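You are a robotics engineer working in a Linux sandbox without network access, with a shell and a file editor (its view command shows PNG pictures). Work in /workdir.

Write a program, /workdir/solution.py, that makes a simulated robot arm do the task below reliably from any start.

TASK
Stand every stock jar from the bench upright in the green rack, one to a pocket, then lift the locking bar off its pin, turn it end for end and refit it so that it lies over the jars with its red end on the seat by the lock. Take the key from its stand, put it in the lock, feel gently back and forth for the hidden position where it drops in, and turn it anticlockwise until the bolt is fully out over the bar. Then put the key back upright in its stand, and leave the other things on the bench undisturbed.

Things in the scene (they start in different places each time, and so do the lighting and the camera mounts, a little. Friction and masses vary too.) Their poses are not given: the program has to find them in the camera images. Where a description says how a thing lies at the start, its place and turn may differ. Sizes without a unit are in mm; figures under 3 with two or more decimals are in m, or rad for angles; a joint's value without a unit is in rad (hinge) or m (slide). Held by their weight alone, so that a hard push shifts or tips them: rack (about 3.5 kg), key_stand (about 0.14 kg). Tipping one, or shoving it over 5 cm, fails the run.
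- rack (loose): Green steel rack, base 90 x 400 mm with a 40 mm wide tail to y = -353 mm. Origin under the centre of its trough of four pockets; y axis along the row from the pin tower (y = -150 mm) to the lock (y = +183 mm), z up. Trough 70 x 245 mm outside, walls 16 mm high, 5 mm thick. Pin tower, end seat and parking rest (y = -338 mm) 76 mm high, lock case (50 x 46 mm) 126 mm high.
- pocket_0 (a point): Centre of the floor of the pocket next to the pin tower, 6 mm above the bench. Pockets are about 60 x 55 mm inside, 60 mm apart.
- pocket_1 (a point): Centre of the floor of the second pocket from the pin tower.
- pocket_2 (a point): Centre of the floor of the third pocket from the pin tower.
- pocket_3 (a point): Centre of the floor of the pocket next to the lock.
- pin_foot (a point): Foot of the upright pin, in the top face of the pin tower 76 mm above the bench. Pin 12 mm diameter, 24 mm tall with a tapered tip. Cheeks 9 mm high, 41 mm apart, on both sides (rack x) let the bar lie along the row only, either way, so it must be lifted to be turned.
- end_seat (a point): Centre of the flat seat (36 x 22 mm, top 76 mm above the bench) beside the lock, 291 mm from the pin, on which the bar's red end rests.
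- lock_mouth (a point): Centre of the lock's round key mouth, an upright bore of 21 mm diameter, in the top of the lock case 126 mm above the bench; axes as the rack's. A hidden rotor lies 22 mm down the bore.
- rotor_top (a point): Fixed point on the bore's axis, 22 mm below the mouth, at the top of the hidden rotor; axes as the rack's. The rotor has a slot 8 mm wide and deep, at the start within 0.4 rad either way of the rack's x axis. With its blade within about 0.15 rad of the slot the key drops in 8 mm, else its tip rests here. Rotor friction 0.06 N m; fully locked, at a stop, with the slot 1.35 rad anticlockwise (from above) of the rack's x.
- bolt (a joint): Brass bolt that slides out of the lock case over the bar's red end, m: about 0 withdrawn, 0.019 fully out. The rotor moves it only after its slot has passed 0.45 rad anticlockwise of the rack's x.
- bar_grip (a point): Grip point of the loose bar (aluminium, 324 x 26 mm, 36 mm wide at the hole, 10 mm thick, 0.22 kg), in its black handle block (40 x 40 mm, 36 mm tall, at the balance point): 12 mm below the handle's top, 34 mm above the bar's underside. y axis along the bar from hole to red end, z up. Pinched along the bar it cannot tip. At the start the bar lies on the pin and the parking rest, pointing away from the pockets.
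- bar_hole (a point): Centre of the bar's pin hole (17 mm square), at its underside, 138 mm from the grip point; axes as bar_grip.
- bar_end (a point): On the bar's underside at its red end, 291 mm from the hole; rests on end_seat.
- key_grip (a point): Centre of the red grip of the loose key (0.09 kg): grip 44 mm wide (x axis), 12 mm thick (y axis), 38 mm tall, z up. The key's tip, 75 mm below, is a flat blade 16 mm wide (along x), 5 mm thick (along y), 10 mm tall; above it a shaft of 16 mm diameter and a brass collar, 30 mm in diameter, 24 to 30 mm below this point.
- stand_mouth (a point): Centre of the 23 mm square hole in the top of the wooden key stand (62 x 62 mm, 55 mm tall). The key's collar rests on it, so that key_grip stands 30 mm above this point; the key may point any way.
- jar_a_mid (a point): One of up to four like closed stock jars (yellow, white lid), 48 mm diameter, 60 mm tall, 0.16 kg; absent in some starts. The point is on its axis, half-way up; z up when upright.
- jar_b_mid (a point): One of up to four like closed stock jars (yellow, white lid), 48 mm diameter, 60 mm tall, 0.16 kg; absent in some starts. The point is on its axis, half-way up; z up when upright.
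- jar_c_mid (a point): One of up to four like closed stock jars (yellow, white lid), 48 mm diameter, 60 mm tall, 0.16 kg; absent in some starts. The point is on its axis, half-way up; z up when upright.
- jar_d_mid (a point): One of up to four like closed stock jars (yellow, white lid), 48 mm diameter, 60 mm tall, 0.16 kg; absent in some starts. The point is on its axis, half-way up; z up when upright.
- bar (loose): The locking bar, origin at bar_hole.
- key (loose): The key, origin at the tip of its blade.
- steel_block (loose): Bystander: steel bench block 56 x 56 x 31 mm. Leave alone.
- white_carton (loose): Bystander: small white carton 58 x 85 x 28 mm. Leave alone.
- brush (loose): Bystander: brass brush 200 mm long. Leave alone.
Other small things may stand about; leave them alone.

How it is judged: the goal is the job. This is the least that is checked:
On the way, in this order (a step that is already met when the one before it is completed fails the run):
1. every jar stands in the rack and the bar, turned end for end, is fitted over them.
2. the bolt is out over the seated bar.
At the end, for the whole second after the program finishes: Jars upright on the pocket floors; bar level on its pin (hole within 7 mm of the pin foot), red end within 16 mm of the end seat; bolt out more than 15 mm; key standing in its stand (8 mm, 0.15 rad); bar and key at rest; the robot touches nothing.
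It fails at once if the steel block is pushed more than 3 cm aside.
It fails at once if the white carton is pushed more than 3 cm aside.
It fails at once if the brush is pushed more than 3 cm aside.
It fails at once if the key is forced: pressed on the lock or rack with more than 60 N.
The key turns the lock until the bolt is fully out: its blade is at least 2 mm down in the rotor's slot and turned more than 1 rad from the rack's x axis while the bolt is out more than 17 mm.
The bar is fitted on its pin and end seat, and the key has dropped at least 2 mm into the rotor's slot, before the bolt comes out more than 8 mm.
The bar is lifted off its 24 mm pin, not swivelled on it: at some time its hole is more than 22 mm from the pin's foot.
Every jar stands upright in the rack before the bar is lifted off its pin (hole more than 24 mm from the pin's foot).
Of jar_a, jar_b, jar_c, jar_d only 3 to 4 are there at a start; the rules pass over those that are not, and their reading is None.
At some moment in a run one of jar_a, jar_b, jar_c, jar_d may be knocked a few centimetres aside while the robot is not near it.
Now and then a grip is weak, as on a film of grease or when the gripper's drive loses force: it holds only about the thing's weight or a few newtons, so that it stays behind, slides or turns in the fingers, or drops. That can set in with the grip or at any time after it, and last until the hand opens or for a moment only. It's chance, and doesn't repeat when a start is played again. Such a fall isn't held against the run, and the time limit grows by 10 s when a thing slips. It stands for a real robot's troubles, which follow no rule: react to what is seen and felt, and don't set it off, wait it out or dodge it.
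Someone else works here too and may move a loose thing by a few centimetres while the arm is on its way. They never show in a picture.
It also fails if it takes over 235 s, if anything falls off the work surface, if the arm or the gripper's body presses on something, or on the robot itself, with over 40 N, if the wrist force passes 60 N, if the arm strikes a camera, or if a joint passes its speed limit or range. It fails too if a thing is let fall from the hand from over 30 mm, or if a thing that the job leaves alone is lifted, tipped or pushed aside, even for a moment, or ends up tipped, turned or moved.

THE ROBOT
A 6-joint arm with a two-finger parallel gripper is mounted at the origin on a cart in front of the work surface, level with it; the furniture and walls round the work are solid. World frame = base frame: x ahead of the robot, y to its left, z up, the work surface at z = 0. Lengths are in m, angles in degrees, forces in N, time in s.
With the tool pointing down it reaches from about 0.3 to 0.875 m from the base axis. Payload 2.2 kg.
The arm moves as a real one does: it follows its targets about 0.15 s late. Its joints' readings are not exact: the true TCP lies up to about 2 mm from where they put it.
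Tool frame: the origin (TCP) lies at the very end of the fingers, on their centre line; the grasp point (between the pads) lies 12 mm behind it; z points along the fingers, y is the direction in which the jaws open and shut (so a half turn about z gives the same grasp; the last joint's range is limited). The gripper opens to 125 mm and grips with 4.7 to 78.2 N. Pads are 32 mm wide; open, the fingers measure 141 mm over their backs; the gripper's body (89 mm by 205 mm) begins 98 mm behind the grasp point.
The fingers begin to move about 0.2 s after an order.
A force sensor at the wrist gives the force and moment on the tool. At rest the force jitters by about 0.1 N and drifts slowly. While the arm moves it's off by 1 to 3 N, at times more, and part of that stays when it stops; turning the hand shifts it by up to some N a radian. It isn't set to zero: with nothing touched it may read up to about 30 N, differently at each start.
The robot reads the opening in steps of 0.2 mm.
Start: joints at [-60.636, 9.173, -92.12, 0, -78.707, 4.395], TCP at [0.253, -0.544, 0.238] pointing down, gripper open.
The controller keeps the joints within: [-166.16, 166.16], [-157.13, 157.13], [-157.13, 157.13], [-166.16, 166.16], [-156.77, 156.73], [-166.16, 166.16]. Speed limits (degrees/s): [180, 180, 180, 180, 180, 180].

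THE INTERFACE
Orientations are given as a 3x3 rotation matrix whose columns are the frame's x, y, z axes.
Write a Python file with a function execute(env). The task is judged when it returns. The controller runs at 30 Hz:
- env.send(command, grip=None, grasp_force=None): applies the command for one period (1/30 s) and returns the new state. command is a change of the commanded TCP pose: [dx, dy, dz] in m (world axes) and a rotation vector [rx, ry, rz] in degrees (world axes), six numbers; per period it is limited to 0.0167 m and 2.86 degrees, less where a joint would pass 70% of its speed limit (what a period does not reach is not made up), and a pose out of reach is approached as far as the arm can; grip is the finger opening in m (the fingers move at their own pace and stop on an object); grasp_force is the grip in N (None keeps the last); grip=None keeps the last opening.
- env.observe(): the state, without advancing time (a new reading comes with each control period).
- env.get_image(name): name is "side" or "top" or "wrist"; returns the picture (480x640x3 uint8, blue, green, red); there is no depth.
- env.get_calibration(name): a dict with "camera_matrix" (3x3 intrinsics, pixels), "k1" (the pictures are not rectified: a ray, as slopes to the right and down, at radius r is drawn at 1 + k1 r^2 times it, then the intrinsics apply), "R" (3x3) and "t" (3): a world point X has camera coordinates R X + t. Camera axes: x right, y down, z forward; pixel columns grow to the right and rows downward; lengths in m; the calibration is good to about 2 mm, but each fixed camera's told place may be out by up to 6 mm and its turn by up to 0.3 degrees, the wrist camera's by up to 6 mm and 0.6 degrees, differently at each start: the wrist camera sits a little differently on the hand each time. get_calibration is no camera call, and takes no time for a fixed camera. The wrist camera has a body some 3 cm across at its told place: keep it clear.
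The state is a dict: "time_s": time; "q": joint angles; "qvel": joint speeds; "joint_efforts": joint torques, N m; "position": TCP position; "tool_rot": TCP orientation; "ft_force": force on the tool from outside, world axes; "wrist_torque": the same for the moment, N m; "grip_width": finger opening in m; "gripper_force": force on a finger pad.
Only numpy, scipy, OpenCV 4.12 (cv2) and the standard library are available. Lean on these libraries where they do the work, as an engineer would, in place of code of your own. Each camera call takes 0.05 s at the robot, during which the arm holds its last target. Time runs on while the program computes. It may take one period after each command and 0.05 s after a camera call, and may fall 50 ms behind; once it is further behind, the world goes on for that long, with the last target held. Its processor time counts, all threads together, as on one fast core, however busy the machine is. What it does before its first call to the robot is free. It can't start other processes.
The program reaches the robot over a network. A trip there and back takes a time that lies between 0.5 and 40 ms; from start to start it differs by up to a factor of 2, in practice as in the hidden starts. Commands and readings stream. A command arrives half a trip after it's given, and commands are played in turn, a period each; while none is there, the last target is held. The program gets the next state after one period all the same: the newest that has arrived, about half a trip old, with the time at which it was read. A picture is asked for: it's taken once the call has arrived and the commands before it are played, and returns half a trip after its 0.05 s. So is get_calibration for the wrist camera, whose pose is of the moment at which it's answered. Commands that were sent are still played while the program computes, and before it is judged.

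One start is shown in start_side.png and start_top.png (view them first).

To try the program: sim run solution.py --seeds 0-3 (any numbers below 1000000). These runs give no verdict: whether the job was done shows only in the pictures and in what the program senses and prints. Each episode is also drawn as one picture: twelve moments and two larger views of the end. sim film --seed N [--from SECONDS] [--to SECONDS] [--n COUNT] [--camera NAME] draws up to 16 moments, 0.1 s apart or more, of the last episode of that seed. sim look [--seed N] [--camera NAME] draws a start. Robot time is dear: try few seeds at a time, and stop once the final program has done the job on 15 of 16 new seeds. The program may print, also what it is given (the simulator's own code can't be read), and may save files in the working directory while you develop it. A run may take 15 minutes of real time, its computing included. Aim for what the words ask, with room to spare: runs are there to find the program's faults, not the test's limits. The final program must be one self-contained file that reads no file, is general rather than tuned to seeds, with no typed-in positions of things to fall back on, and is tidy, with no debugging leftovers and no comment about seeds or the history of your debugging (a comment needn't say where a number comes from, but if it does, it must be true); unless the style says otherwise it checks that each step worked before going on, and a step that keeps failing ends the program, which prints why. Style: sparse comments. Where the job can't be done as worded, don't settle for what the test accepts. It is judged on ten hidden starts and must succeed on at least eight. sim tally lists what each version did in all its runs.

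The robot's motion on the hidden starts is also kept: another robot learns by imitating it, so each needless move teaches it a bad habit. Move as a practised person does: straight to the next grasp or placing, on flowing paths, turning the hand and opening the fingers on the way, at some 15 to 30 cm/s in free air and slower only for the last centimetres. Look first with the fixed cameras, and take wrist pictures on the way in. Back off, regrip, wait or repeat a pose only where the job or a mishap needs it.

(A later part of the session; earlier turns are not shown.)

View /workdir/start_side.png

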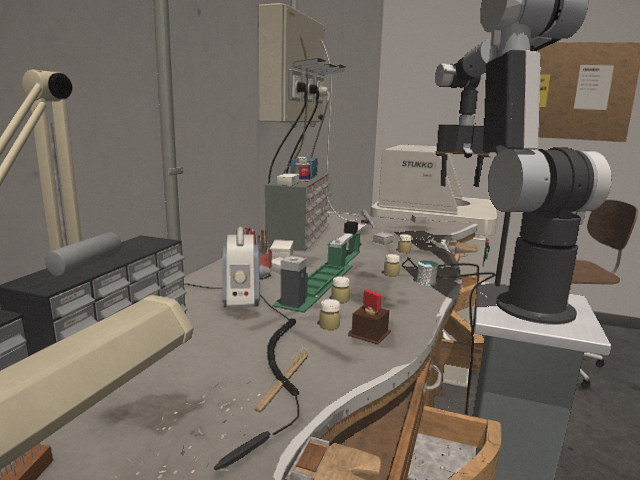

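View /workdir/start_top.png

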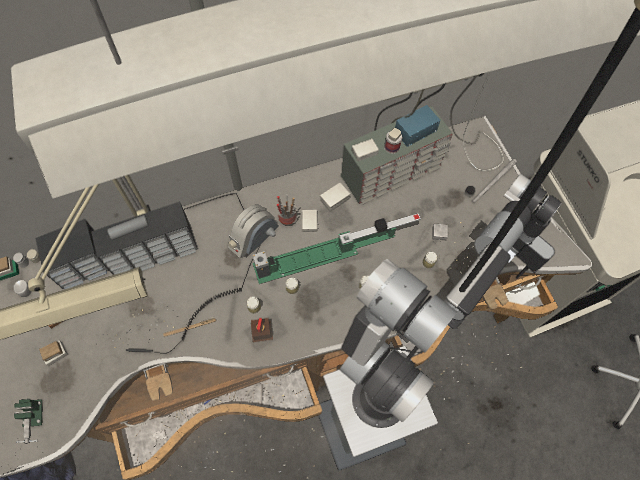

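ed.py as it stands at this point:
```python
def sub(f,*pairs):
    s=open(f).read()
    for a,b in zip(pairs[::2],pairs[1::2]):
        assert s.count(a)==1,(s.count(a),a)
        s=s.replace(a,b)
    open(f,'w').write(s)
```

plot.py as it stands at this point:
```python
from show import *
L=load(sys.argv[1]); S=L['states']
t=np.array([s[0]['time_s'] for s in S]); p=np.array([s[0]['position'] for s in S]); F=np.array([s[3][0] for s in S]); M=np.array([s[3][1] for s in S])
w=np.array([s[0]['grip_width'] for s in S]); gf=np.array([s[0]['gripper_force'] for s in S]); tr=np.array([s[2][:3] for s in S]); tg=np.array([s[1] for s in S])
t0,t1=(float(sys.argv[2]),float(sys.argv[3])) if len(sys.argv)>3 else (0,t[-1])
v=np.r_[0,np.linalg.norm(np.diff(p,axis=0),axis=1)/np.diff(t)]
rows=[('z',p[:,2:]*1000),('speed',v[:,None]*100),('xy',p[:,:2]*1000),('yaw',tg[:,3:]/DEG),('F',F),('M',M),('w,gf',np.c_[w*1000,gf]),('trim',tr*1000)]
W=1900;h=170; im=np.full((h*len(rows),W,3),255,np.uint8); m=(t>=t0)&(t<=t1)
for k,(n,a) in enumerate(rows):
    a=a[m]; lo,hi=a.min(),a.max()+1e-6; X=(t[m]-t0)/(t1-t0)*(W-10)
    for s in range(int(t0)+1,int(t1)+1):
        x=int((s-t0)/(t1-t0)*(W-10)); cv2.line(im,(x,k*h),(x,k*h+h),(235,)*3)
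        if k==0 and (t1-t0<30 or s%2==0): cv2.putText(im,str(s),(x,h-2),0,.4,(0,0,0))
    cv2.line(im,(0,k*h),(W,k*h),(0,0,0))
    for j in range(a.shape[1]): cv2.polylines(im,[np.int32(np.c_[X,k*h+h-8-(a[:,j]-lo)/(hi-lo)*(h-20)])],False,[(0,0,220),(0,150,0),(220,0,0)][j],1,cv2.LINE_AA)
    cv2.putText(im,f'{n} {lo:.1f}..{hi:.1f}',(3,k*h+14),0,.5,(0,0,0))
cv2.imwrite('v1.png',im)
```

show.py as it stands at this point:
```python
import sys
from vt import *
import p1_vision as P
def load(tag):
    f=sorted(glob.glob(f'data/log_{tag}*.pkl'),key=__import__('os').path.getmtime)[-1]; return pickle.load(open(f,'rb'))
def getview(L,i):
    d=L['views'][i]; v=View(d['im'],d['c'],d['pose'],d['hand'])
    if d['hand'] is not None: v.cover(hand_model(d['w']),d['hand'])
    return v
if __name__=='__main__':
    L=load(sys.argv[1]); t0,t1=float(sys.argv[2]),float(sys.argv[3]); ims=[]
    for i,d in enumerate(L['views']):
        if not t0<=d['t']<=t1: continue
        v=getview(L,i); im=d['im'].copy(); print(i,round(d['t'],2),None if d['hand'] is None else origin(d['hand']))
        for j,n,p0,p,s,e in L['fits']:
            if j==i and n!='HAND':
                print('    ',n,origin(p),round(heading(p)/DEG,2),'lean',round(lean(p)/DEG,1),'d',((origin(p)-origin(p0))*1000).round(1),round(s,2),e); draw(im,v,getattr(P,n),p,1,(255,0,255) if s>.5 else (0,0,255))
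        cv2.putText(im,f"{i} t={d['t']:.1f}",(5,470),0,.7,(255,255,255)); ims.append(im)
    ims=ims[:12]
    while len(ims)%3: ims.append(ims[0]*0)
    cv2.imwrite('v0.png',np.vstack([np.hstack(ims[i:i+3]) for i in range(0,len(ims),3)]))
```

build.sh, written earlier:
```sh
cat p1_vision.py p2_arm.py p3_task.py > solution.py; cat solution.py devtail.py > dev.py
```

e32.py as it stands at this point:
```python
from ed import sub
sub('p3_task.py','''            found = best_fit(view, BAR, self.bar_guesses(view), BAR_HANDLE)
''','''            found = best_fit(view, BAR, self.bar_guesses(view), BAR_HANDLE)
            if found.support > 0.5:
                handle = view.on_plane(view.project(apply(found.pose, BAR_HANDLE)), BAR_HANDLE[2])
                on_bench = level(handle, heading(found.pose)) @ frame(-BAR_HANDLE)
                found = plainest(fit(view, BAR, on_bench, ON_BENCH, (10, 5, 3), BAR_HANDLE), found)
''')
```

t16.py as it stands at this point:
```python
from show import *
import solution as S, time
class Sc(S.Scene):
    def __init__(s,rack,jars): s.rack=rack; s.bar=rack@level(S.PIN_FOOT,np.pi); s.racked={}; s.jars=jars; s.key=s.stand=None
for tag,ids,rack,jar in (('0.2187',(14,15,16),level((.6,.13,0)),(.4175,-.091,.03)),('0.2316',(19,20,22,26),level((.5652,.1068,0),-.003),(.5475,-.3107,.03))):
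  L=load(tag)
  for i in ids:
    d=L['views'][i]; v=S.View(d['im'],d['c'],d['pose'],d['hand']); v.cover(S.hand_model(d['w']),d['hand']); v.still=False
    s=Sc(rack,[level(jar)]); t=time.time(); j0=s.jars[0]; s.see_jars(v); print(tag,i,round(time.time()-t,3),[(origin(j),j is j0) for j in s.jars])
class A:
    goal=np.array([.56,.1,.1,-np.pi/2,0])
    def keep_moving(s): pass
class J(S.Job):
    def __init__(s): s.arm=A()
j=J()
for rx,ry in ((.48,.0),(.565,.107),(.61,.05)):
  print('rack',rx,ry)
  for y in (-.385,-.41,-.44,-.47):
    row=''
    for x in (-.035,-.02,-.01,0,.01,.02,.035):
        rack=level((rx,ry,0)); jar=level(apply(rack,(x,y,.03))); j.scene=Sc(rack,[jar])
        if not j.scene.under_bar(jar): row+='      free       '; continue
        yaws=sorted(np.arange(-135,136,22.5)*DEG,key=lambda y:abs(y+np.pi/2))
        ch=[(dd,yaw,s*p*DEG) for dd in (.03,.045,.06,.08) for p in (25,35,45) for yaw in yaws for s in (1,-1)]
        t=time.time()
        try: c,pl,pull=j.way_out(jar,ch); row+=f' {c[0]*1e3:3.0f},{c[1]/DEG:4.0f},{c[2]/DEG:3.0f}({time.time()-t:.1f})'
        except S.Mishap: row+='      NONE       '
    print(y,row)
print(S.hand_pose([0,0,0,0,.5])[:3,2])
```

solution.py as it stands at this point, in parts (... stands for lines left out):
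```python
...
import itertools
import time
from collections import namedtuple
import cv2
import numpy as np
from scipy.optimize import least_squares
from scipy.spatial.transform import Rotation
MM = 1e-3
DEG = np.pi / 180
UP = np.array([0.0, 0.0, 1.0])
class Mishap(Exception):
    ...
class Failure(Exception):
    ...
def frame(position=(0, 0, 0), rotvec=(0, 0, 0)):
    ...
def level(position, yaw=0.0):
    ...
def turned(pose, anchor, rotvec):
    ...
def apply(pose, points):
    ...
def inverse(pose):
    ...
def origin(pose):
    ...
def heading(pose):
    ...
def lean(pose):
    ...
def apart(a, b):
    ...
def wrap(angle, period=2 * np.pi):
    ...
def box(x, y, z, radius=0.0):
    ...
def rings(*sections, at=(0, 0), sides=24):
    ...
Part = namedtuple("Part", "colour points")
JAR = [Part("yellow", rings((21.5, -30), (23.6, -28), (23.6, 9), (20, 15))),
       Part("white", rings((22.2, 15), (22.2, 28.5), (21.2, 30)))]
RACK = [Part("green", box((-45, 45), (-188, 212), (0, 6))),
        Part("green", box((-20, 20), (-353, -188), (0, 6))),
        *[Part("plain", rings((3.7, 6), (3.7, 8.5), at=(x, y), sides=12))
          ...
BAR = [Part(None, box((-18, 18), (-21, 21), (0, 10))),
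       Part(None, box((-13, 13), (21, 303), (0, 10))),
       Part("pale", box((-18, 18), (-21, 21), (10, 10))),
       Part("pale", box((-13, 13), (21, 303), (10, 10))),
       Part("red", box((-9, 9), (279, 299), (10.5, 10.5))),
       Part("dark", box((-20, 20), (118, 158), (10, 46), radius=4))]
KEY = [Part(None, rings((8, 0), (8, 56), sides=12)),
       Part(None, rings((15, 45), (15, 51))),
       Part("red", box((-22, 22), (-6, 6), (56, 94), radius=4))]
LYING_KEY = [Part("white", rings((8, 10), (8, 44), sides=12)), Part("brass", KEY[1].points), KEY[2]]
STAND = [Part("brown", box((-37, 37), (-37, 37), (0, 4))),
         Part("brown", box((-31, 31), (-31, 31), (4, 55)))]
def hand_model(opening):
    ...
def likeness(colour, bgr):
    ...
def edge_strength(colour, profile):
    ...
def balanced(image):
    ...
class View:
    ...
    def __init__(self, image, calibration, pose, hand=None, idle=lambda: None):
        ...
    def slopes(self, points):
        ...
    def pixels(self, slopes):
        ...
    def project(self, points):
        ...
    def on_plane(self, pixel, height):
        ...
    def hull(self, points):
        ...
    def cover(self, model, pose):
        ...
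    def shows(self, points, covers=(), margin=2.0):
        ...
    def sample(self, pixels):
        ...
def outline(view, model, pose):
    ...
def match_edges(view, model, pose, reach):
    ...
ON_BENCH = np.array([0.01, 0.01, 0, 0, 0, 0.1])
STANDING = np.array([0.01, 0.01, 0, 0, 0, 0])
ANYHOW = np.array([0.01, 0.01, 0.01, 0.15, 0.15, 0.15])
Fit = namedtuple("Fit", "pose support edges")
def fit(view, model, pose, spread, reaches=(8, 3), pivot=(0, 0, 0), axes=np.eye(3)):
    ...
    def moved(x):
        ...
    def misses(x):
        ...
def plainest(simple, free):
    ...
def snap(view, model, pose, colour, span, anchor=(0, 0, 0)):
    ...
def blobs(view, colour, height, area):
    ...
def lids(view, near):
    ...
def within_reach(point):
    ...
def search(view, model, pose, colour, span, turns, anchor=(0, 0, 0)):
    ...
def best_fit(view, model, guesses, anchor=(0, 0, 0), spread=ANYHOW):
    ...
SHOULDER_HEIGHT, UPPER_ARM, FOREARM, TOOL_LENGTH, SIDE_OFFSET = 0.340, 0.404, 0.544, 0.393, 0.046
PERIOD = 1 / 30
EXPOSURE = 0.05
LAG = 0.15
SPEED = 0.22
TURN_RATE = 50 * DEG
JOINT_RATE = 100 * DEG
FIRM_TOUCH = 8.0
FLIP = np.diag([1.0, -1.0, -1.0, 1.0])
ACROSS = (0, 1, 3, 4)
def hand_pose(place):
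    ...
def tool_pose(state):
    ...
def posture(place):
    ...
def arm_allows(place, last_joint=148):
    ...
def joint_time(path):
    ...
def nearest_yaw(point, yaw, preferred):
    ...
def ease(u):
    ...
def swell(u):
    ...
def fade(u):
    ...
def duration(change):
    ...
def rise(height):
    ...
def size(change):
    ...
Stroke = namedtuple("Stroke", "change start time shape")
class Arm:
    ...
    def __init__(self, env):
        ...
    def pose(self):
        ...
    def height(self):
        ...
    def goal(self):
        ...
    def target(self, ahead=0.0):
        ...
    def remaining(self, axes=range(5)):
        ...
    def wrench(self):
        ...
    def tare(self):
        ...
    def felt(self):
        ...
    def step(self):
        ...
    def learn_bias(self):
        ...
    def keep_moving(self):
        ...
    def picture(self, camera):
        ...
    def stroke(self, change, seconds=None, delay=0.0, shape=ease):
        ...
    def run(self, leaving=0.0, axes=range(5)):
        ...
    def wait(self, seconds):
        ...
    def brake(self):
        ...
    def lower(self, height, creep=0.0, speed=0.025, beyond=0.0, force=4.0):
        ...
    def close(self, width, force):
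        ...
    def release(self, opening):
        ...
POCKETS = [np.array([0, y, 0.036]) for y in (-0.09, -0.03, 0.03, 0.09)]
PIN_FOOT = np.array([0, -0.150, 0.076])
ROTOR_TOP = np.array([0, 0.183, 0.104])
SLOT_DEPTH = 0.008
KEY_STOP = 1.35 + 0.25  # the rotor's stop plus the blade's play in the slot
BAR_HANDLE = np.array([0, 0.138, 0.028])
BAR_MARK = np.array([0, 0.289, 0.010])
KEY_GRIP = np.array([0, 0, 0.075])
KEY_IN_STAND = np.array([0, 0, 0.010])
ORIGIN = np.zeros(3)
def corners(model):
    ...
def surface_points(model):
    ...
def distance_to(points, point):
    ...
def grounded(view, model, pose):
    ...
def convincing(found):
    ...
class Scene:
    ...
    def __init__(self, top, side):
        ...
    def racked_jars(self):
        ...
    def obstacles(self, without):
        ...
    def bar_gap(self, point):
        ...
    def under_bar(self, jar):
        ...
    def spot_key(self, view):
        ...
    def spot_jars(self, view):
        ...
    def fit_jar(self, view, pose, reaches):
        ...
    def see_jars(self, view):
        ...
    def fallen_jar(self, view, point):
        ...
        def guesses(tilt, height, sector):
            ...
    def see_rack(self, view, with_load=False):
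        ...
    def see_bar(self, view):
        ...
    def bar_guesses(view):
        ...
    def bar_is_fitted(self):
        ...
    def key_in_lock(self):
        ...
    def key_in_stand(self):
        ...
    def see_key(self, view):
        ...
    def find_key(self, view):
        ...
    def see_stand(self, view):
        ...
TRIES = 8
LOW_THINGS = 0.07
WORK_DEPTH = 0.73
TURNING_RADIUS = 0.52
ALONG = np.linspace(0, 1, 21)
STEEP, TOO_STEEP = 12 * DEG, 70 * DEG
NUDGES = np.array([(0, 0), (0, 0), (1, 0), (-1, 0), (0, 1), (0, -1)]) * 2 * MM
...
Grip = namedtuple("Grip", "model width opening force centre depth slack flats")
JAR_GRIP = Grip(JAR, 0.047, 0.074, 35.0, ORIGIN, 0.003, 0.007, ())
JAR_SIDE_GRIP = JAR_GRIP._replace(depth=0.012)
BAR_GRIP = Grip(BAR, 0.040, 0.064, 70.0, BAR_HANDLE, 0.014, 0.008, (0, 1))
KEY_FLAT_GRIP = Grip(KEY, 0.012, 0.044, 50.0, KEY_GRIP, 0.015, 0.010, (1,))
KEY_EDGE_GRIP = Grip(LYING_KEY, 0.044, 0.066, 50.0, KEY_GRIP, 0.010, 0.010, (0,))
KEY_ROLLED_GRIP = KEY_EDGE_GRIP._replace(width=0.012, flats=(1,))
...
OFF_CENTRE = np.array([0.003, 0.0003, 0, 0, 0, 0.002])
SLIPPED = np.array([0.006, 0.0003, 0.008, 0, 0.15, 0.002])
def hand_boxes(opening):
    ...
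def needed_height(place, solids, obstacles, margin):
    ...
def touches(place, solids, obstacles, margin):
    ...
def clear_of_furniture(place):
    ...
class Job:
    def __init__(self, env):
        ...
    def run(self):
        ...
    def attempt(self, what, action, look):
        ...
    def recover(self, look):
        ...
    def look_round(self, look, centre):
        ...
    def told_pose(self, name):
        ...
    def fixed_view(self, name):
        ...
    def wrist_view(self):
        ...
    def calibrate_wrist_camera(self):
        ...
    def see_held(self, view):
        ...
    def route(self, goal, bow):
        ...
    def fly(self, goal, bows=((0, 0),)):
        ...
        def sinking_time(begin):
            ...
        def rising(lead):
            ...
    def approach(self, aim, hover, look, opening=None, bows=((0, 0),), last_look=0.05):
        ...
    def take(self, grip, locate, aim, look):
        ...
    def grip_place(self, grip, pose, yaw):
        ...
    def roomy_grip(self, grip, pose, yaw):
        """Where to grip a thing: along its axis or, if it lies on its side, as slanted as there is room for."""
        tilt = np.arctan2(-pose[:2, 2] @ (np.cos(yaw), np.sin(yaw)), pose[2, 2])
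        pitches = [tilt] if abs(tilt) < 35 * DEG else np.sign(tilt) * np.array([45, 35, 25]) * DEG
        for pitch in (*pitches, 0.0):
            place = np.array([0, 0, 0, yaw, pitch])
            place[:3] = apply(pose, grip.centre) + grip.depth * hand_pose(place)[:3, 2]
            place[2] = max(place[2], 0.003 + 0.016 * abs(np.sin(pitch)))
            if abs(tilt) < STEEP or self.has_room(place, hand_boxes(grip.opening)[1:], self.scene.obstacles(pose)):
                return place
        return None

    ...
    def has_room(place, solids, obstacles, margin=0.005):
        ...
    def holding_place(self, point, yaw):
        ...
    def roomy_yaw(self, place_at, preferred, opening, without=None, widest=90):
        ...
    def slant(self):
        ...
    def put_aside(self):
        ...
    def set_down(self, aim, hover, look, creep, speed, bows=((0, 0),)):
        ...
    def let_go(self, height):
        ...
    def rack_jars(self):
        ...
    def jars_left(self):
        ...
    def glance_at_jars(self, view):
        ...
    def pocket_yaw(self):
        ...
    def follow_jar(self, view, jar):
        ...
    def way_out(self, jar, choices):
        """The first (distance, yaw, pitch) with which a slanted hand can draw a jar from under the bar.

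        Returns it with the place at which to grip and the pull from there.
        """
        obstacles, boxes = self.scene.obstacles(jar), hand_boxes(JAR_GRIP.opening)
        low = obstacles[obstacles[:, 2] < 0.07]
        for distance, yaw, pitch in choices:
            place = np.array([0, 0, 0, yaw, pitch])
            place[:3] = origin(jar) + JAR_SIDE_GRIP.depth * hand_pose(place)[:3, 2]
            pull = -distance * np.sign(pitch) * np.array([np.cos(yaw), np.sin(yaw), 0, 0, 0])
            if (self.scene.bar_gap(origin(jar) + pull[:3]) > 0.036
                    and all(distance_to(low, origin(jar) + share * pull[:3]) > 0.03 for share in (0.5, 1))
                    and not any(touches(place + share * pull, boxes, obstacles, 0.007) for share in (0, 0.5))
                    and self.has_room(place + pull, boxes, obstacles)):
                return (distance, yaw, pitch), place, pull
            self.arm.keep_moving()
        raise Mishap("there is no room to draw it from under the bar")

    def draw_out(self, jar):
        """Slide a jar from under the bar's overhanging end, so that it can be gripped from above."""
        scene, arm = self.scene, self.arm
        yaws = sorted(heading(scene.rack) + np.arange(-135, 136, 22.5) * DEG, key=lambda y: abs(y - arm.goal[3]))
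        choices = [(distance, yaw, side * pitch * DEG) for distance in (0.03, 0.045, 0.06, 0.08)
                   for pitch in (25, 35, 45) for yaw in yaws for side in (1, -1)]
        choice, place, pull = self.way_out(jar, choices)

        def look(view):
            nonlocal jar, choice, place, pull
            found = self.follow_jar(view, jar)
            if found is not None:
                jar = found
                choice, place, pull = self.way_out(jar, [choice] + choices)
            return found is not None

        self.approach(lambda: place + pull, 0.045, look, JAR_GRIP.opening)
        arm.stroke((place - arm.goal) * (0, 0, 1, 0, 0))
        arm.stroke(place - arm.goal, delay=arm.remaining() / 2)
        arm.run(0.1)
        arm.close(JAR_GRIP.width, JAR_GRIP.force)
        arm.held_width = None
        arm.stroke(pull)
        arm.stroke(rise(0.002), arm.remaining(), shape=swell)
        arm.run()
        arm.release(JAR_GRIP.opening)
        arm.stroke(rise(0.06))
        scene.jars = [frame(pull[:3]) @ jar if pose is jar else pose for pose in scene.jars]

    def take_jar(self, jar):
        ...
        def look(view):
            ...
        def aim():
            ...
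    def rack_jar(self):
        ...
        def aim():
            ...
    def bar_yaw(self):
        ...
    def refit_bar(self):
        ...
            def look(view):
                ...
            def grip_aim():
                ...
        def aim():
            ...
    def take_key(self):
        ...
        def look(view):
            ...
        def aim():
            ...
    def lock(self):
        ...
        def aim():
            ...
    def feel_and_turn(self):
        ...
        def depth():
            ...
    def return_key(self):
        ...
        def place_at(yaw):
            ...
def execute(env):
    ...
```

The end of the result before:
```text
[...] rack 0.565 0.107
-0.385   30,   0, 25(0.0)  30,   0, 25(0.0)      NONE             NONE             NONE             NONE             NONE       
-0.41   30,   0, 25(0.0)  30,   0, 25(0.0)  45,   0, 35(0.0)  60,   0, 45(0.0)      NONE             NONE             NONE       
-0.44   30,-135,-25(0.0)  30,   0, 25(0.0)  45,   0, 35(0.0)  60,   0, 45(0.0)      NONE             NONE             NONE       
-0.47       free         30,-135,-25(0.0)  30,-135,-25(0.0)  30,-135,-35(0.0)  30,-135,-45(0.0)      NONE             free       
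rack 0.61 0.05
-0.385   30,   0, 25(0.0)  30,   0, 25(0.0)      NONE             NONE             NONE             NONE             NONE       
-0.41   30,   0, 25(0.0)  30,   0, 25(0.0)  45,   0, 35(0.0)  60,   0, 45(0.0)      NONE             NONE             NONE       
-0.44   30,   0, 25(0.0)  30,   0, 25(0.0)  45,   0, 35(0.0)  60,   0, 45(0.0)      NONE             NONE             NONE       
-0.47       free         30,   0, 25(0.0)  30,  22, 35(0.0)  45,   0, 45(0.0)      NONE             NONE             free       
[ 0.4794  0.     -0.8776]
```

```bash
cd /workdir && python3 - <<'E'
from ed import sub
sub('p3_task.py','''            place = np.array([0, 0, 0, yaw, pitch])
            place[:3] = origin(jar) + JAR_SIDE_GRIP.depth * hand_pose(place)[:3, 2]
            pull = -distance * np.sign(pitch) * np.array([np.cos(yaw), np.sin(yaw), 0, 0, 0])
''','''            way = -np.sign(pitch) * np.array([np.cos(yaw), np.sin(yaw), 0, 0, 0])
            place, pull = np.array([*jar[:2, 3], 0.025, yaw, pitch]) + 0.005 * way, distance * way
            place[:3] += JAR_SIDE_GRIP.depth * hand_pose(place)[:3, 2]
''','obstacles, 0.007) for share','obstacles, 0.005) for share','for pitch in (25, 35, 45) for yaw','for pitch in (15, 25, 35, 45, 55) for yaw',
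'''        raise Mishap("there is no room to draw it from under the bar")''','''        raise Failure("there is no room to draw a jar from under the bar")''')
E
sh build.sh; sed -i 's/(25,35,45)/(15,25,35,45,55)/; s/S.Mishap/S.Failure/; s/(-.385,-.41/(-.395,-.41/; s/-.01,0,.01,.02,.035/-.01,0,.01,.02,.028,.035/' t16.py; python3 t16.py | tail -16
```

```text
rack 0.48 0.0
-0.395   30,   0, 15(0.0)  30,   0, 15(0.0)  45,  22, 45(0.0)      NONE             NONE         30,   0,-15(0.0)  30,   0,-15(0.0)  30, -22,-15(0.0)
-0.41   30,   0, 15(0.0)  30,   0, 15(0.0)  45,   0, 25(0.0)  60,   0, 35(0.0)  60,   0, 45(0.0)  30,   0,-15(0.0)  30,   0,-15(0.0)  30, -22,-15(0.0)
-0.44   30,-135,-15(0.0)  30,   0, 15(0.0)  45,   0, 25(0.0)  60,   0, 35(0.0)  60,   0, 45(0.0)  30,   0,-15(0.0)  30, -22,-15(0.0)  30, -45,-15(0.0)
-0.47       free         30, -90,-15(0.0)  30, -90,-15(0.0)  30, -90,-15(0.0)  30, -90,-15(0.0)  30, -90,-15(0.0)  30, -90,-15(0.0)      free       
rack 0.565 0.107
-0.395   30,   0, 15(0.0)  30,   0, 15(0.0)  45,  22, 45(0.0)      NONE             NONE             NONE             NONE             NONE       
-0.41   30,   0, 15(0.0)  30,   0, 15(0.0)  45,   0, 25(0.0)  60,   0, 35(0.0)  60,   0, 45(0.0)      NONE             NONE             NONE       
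-0.44   30,-135,-15(0.0)  30,   0, 15(0.0)  45,   0, 25(0.0)  60,   0, 35(0.0)  60,   0, 45(0.0)  80,   0, 55(0.1)  80,   0, 55(0.1)      NONE       
-0.47       free         30, -90,-15(0.0)  30, -90,-15(0.0)  30, -90,-15(0.0)  30, -90,-15(0.0)  30, -90,-15(0.0)  30, -90,-15(0.0)      free       
rack 0.61 0.05
-0.395   30,   0, 15(0.0)  30,   0, 15(0.0)  45,  22, 45(0.0)      NONE             NONE             NONE             NONE             NONE       
-0.41   30,   0, 15(0.0)  30,   0, 15(0.0)  45,   0, 25(0.0)  60,   0, 35(0.0)  60,   0, 45(0.0)  80,   0, 55(0.1)  80,   0, 55(0.1)      NONE       
-0.44   30,-135,-15(0.0)  30,   0, 15(0.0)  45,   0, 25(0.0)  60,   0, 35(0.0)  60,   0, 45(0.0)  80,   0, 55(0.1)  80,   0, 55(0.1)      NONE       
-0.47       free         30, -90,-15(0.0)  30, -90,-15(0.0)  30, -90,-15(0.0)  30, -90,-15(0.0)  30,-112,-15(0.0)  60,  22, 55(0.1)      free       
[ 0.4794  0.     -0.8776]
```

```bash
cd /workdir && python3 - <<'E'
from ed import sub
sub('p3_task.py','for pitch in (15, 25, 35, 45, 55) for yaw','for pitch in range(5, 60, 10) for yaw','np.arange(-135, 136, 22.5)','np.arange(-180, 181, 15)')
E
sh build.sh; sed -i 's/(15,25,35,45,55)/range(5,60,10)/; s/-135,136,22.5/-180,181,15/' t16.py; python3 t16.py | tail -16;  sim run drop.py --seeds 201,203,207 2>&1 | grep -v '^      \|^        \|drawn' | tail -30; python3 plot.py 0.2316 14 32;python3 show.py 0.2316 17 30 >/dev/null
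```

View /workdir/v0.png

View /workdir/v1.png

```text
rack 0.48 0.0
-0.395   30,-165,-15(0.0)  30,-180,-15(0.0)  45,-165,-35(0.0)  60,-150,-55(0.1)      NONE         30,   0,-15(0.0)  30, -15,-15(0.0)  30, -15,-15(0.0)
-0.41   30,-165,-15(0.0)  30,-180,-15(0.0)  45,-180,-25(0.0)  60,-180,-35(0.1)  60,-180,-45(0.1)  30,   0,-15(0.0)  30, -15,-15(0.0)  30, -15,-15(0.0)
-0.44   30,-150, -5(0.0)  30,-180,-15(0.0)  45,-180,-25(0.0)  60,-180,-35(0.1)  60,-180,-45(0.1)  30,   0,-15(0.0)  30,-180,  5(0.0)  30, -30, -5(0.0)
-0.47       free         30, -90, -5(0.0)  30, -90, -5(0.0)  30, -90, -5(0.0)  30, -90, -5(0.0)  30, -90, -5(0.0)  30, -90, -5(0.0)      free       
rack 0.565 0.107
-0.395   30,-165,-15(0.0)  30,-180,-15(0.0)  45,-165,-35(0.0)  60,-150,-55(0.1)      NONE             NONE             NONE             NONE       
-0.41   30,-165,-15(0.0)  30,-180,-15(0.0)  45,-180,-25(0.0)  60,-180,-35(0.0)  60,-180,-45(0.1)  80,-180,-55(0.2)  80,-180,-55(0.2)      NONE       
-0.44   30,-150, -5(0.0)  30,-180,-15(0.0)  45,-180,-25(0.0)  60,-180,-35(0.0)  60,-180,-45(0.1)  80,-150,-55(0.2)  80,-180,-55(0.3)      NONE       
-0.47       free         30, -90, -5(0.0)  30, -90, -5(0.0)  30, -90, -5(0.0)  30, -90, -5(0.0)  30, -90, -5(0.0)  30, -90, -5(0.0)      free       
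rack 0.61 0.05
-0.395   30,-165,-15(0.0)  30,-180,-15(0.0)  45,-165,-35(0.0)  60,-150,-55(0.1)      NONE             NONE             NONE             NONE       
-0.41   30,-165,-15(0.0)  30,-180,-15(0.0)  45,-180,-25(0.0)  60,-180,-35(0.0)  60,-180,-45(0.1)  80,-180,-55(0.2)  80,-180,-55(0.2)      NONE       
-0.44   30,-150, -5(0.0)  30,-180,-15(0.0)  45,-180,-25(0.0)  60,-180,-35(0.0)  60,-180,-45(0.1)  80,-150,-55(0.2)  80,-180,-55(0.3)      NONE       
-0.47       free         30, -90, -5(0.0)  30, -90, -5(0.0)  30, -90, -5(0.0)  30, -90, -5(0.0)  30,-105,-15(0.0)  45,-105,-15(0.1)      free       
[ 0.4794  0.     -0.8776]
seed 201: ran (26.17 s, 0.26 s of it while the program computed)
  peaks (forces smoothed over 0.04 s; joint_speed as a share of its limit): {'wrist_N': 6.43, 'joint_speed': 0.28}; upsets: ['jar_c knocked at 9.0 s']
  printed:
    drop KEY_FLAT_GRIP 9 0.72
    [24.9] done: jars racked, bar fitted, lock turned to its stop, key back in its stand
    jars {0: array([ 0.9, -0. ]), 2: array([0.7, 0.1]), 1: array([0.9, 0.7]), 3: array([0.8, 0.3])} bar [0. 0. 0.] key [-0.  0. 10.]
    log 0.2187_0.5925
seed 203: ran (29.44 s, 0.27 s of it while the program computed)
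  peaks (forces smoothed over 0.04 s; joint_speed as a share of its limit): {'wrist_N': 7.73, 'joint_speed': 0.29}; upsets: ['jar_a was moved 23 mm at 2.3 s', 'jar_d knocked at 18.1 s']
  printed:
    drop KEY_FLAT_GRIP 9 1.16
    [28.1] done: jars racked, bar fitted, lock turned to its stop, key back in its stand
    jars {0: array([ 0.6, -0. ]), 1: array([0.8, 0.3]), 3: array([0.5, 0.4]), 2: array([0.8, 0.2])} bar [0. 0. 0.] key [-3.9  1.1 10. ]
    log 0.2316_0.5838
seed 207: ran (16.72 s, 0.32 s of it while the program computed)
  peaks (forces smoothed over 0.04 s; joint_speed as a share of its limit): {'wrist_N': 9.49, 'joint_speed': 0.3}; upsets: ['jar_b was moved 16 mm at 4.2 s']
  printed:
    drop KEY_FLAT_GRIP 9 1.14
    [15.4] done: jars racked, bar fitted, lock turned to its stop, key back in its stand
    jars {0: array([ 0.8, -0.1]), 1: array([0.6, 0.2]), 2: array([0.7, 0.1])} bar [0. 0. 0.] key [-0.  0. 10.]
    log 0.2182_0.5890
3 run
```

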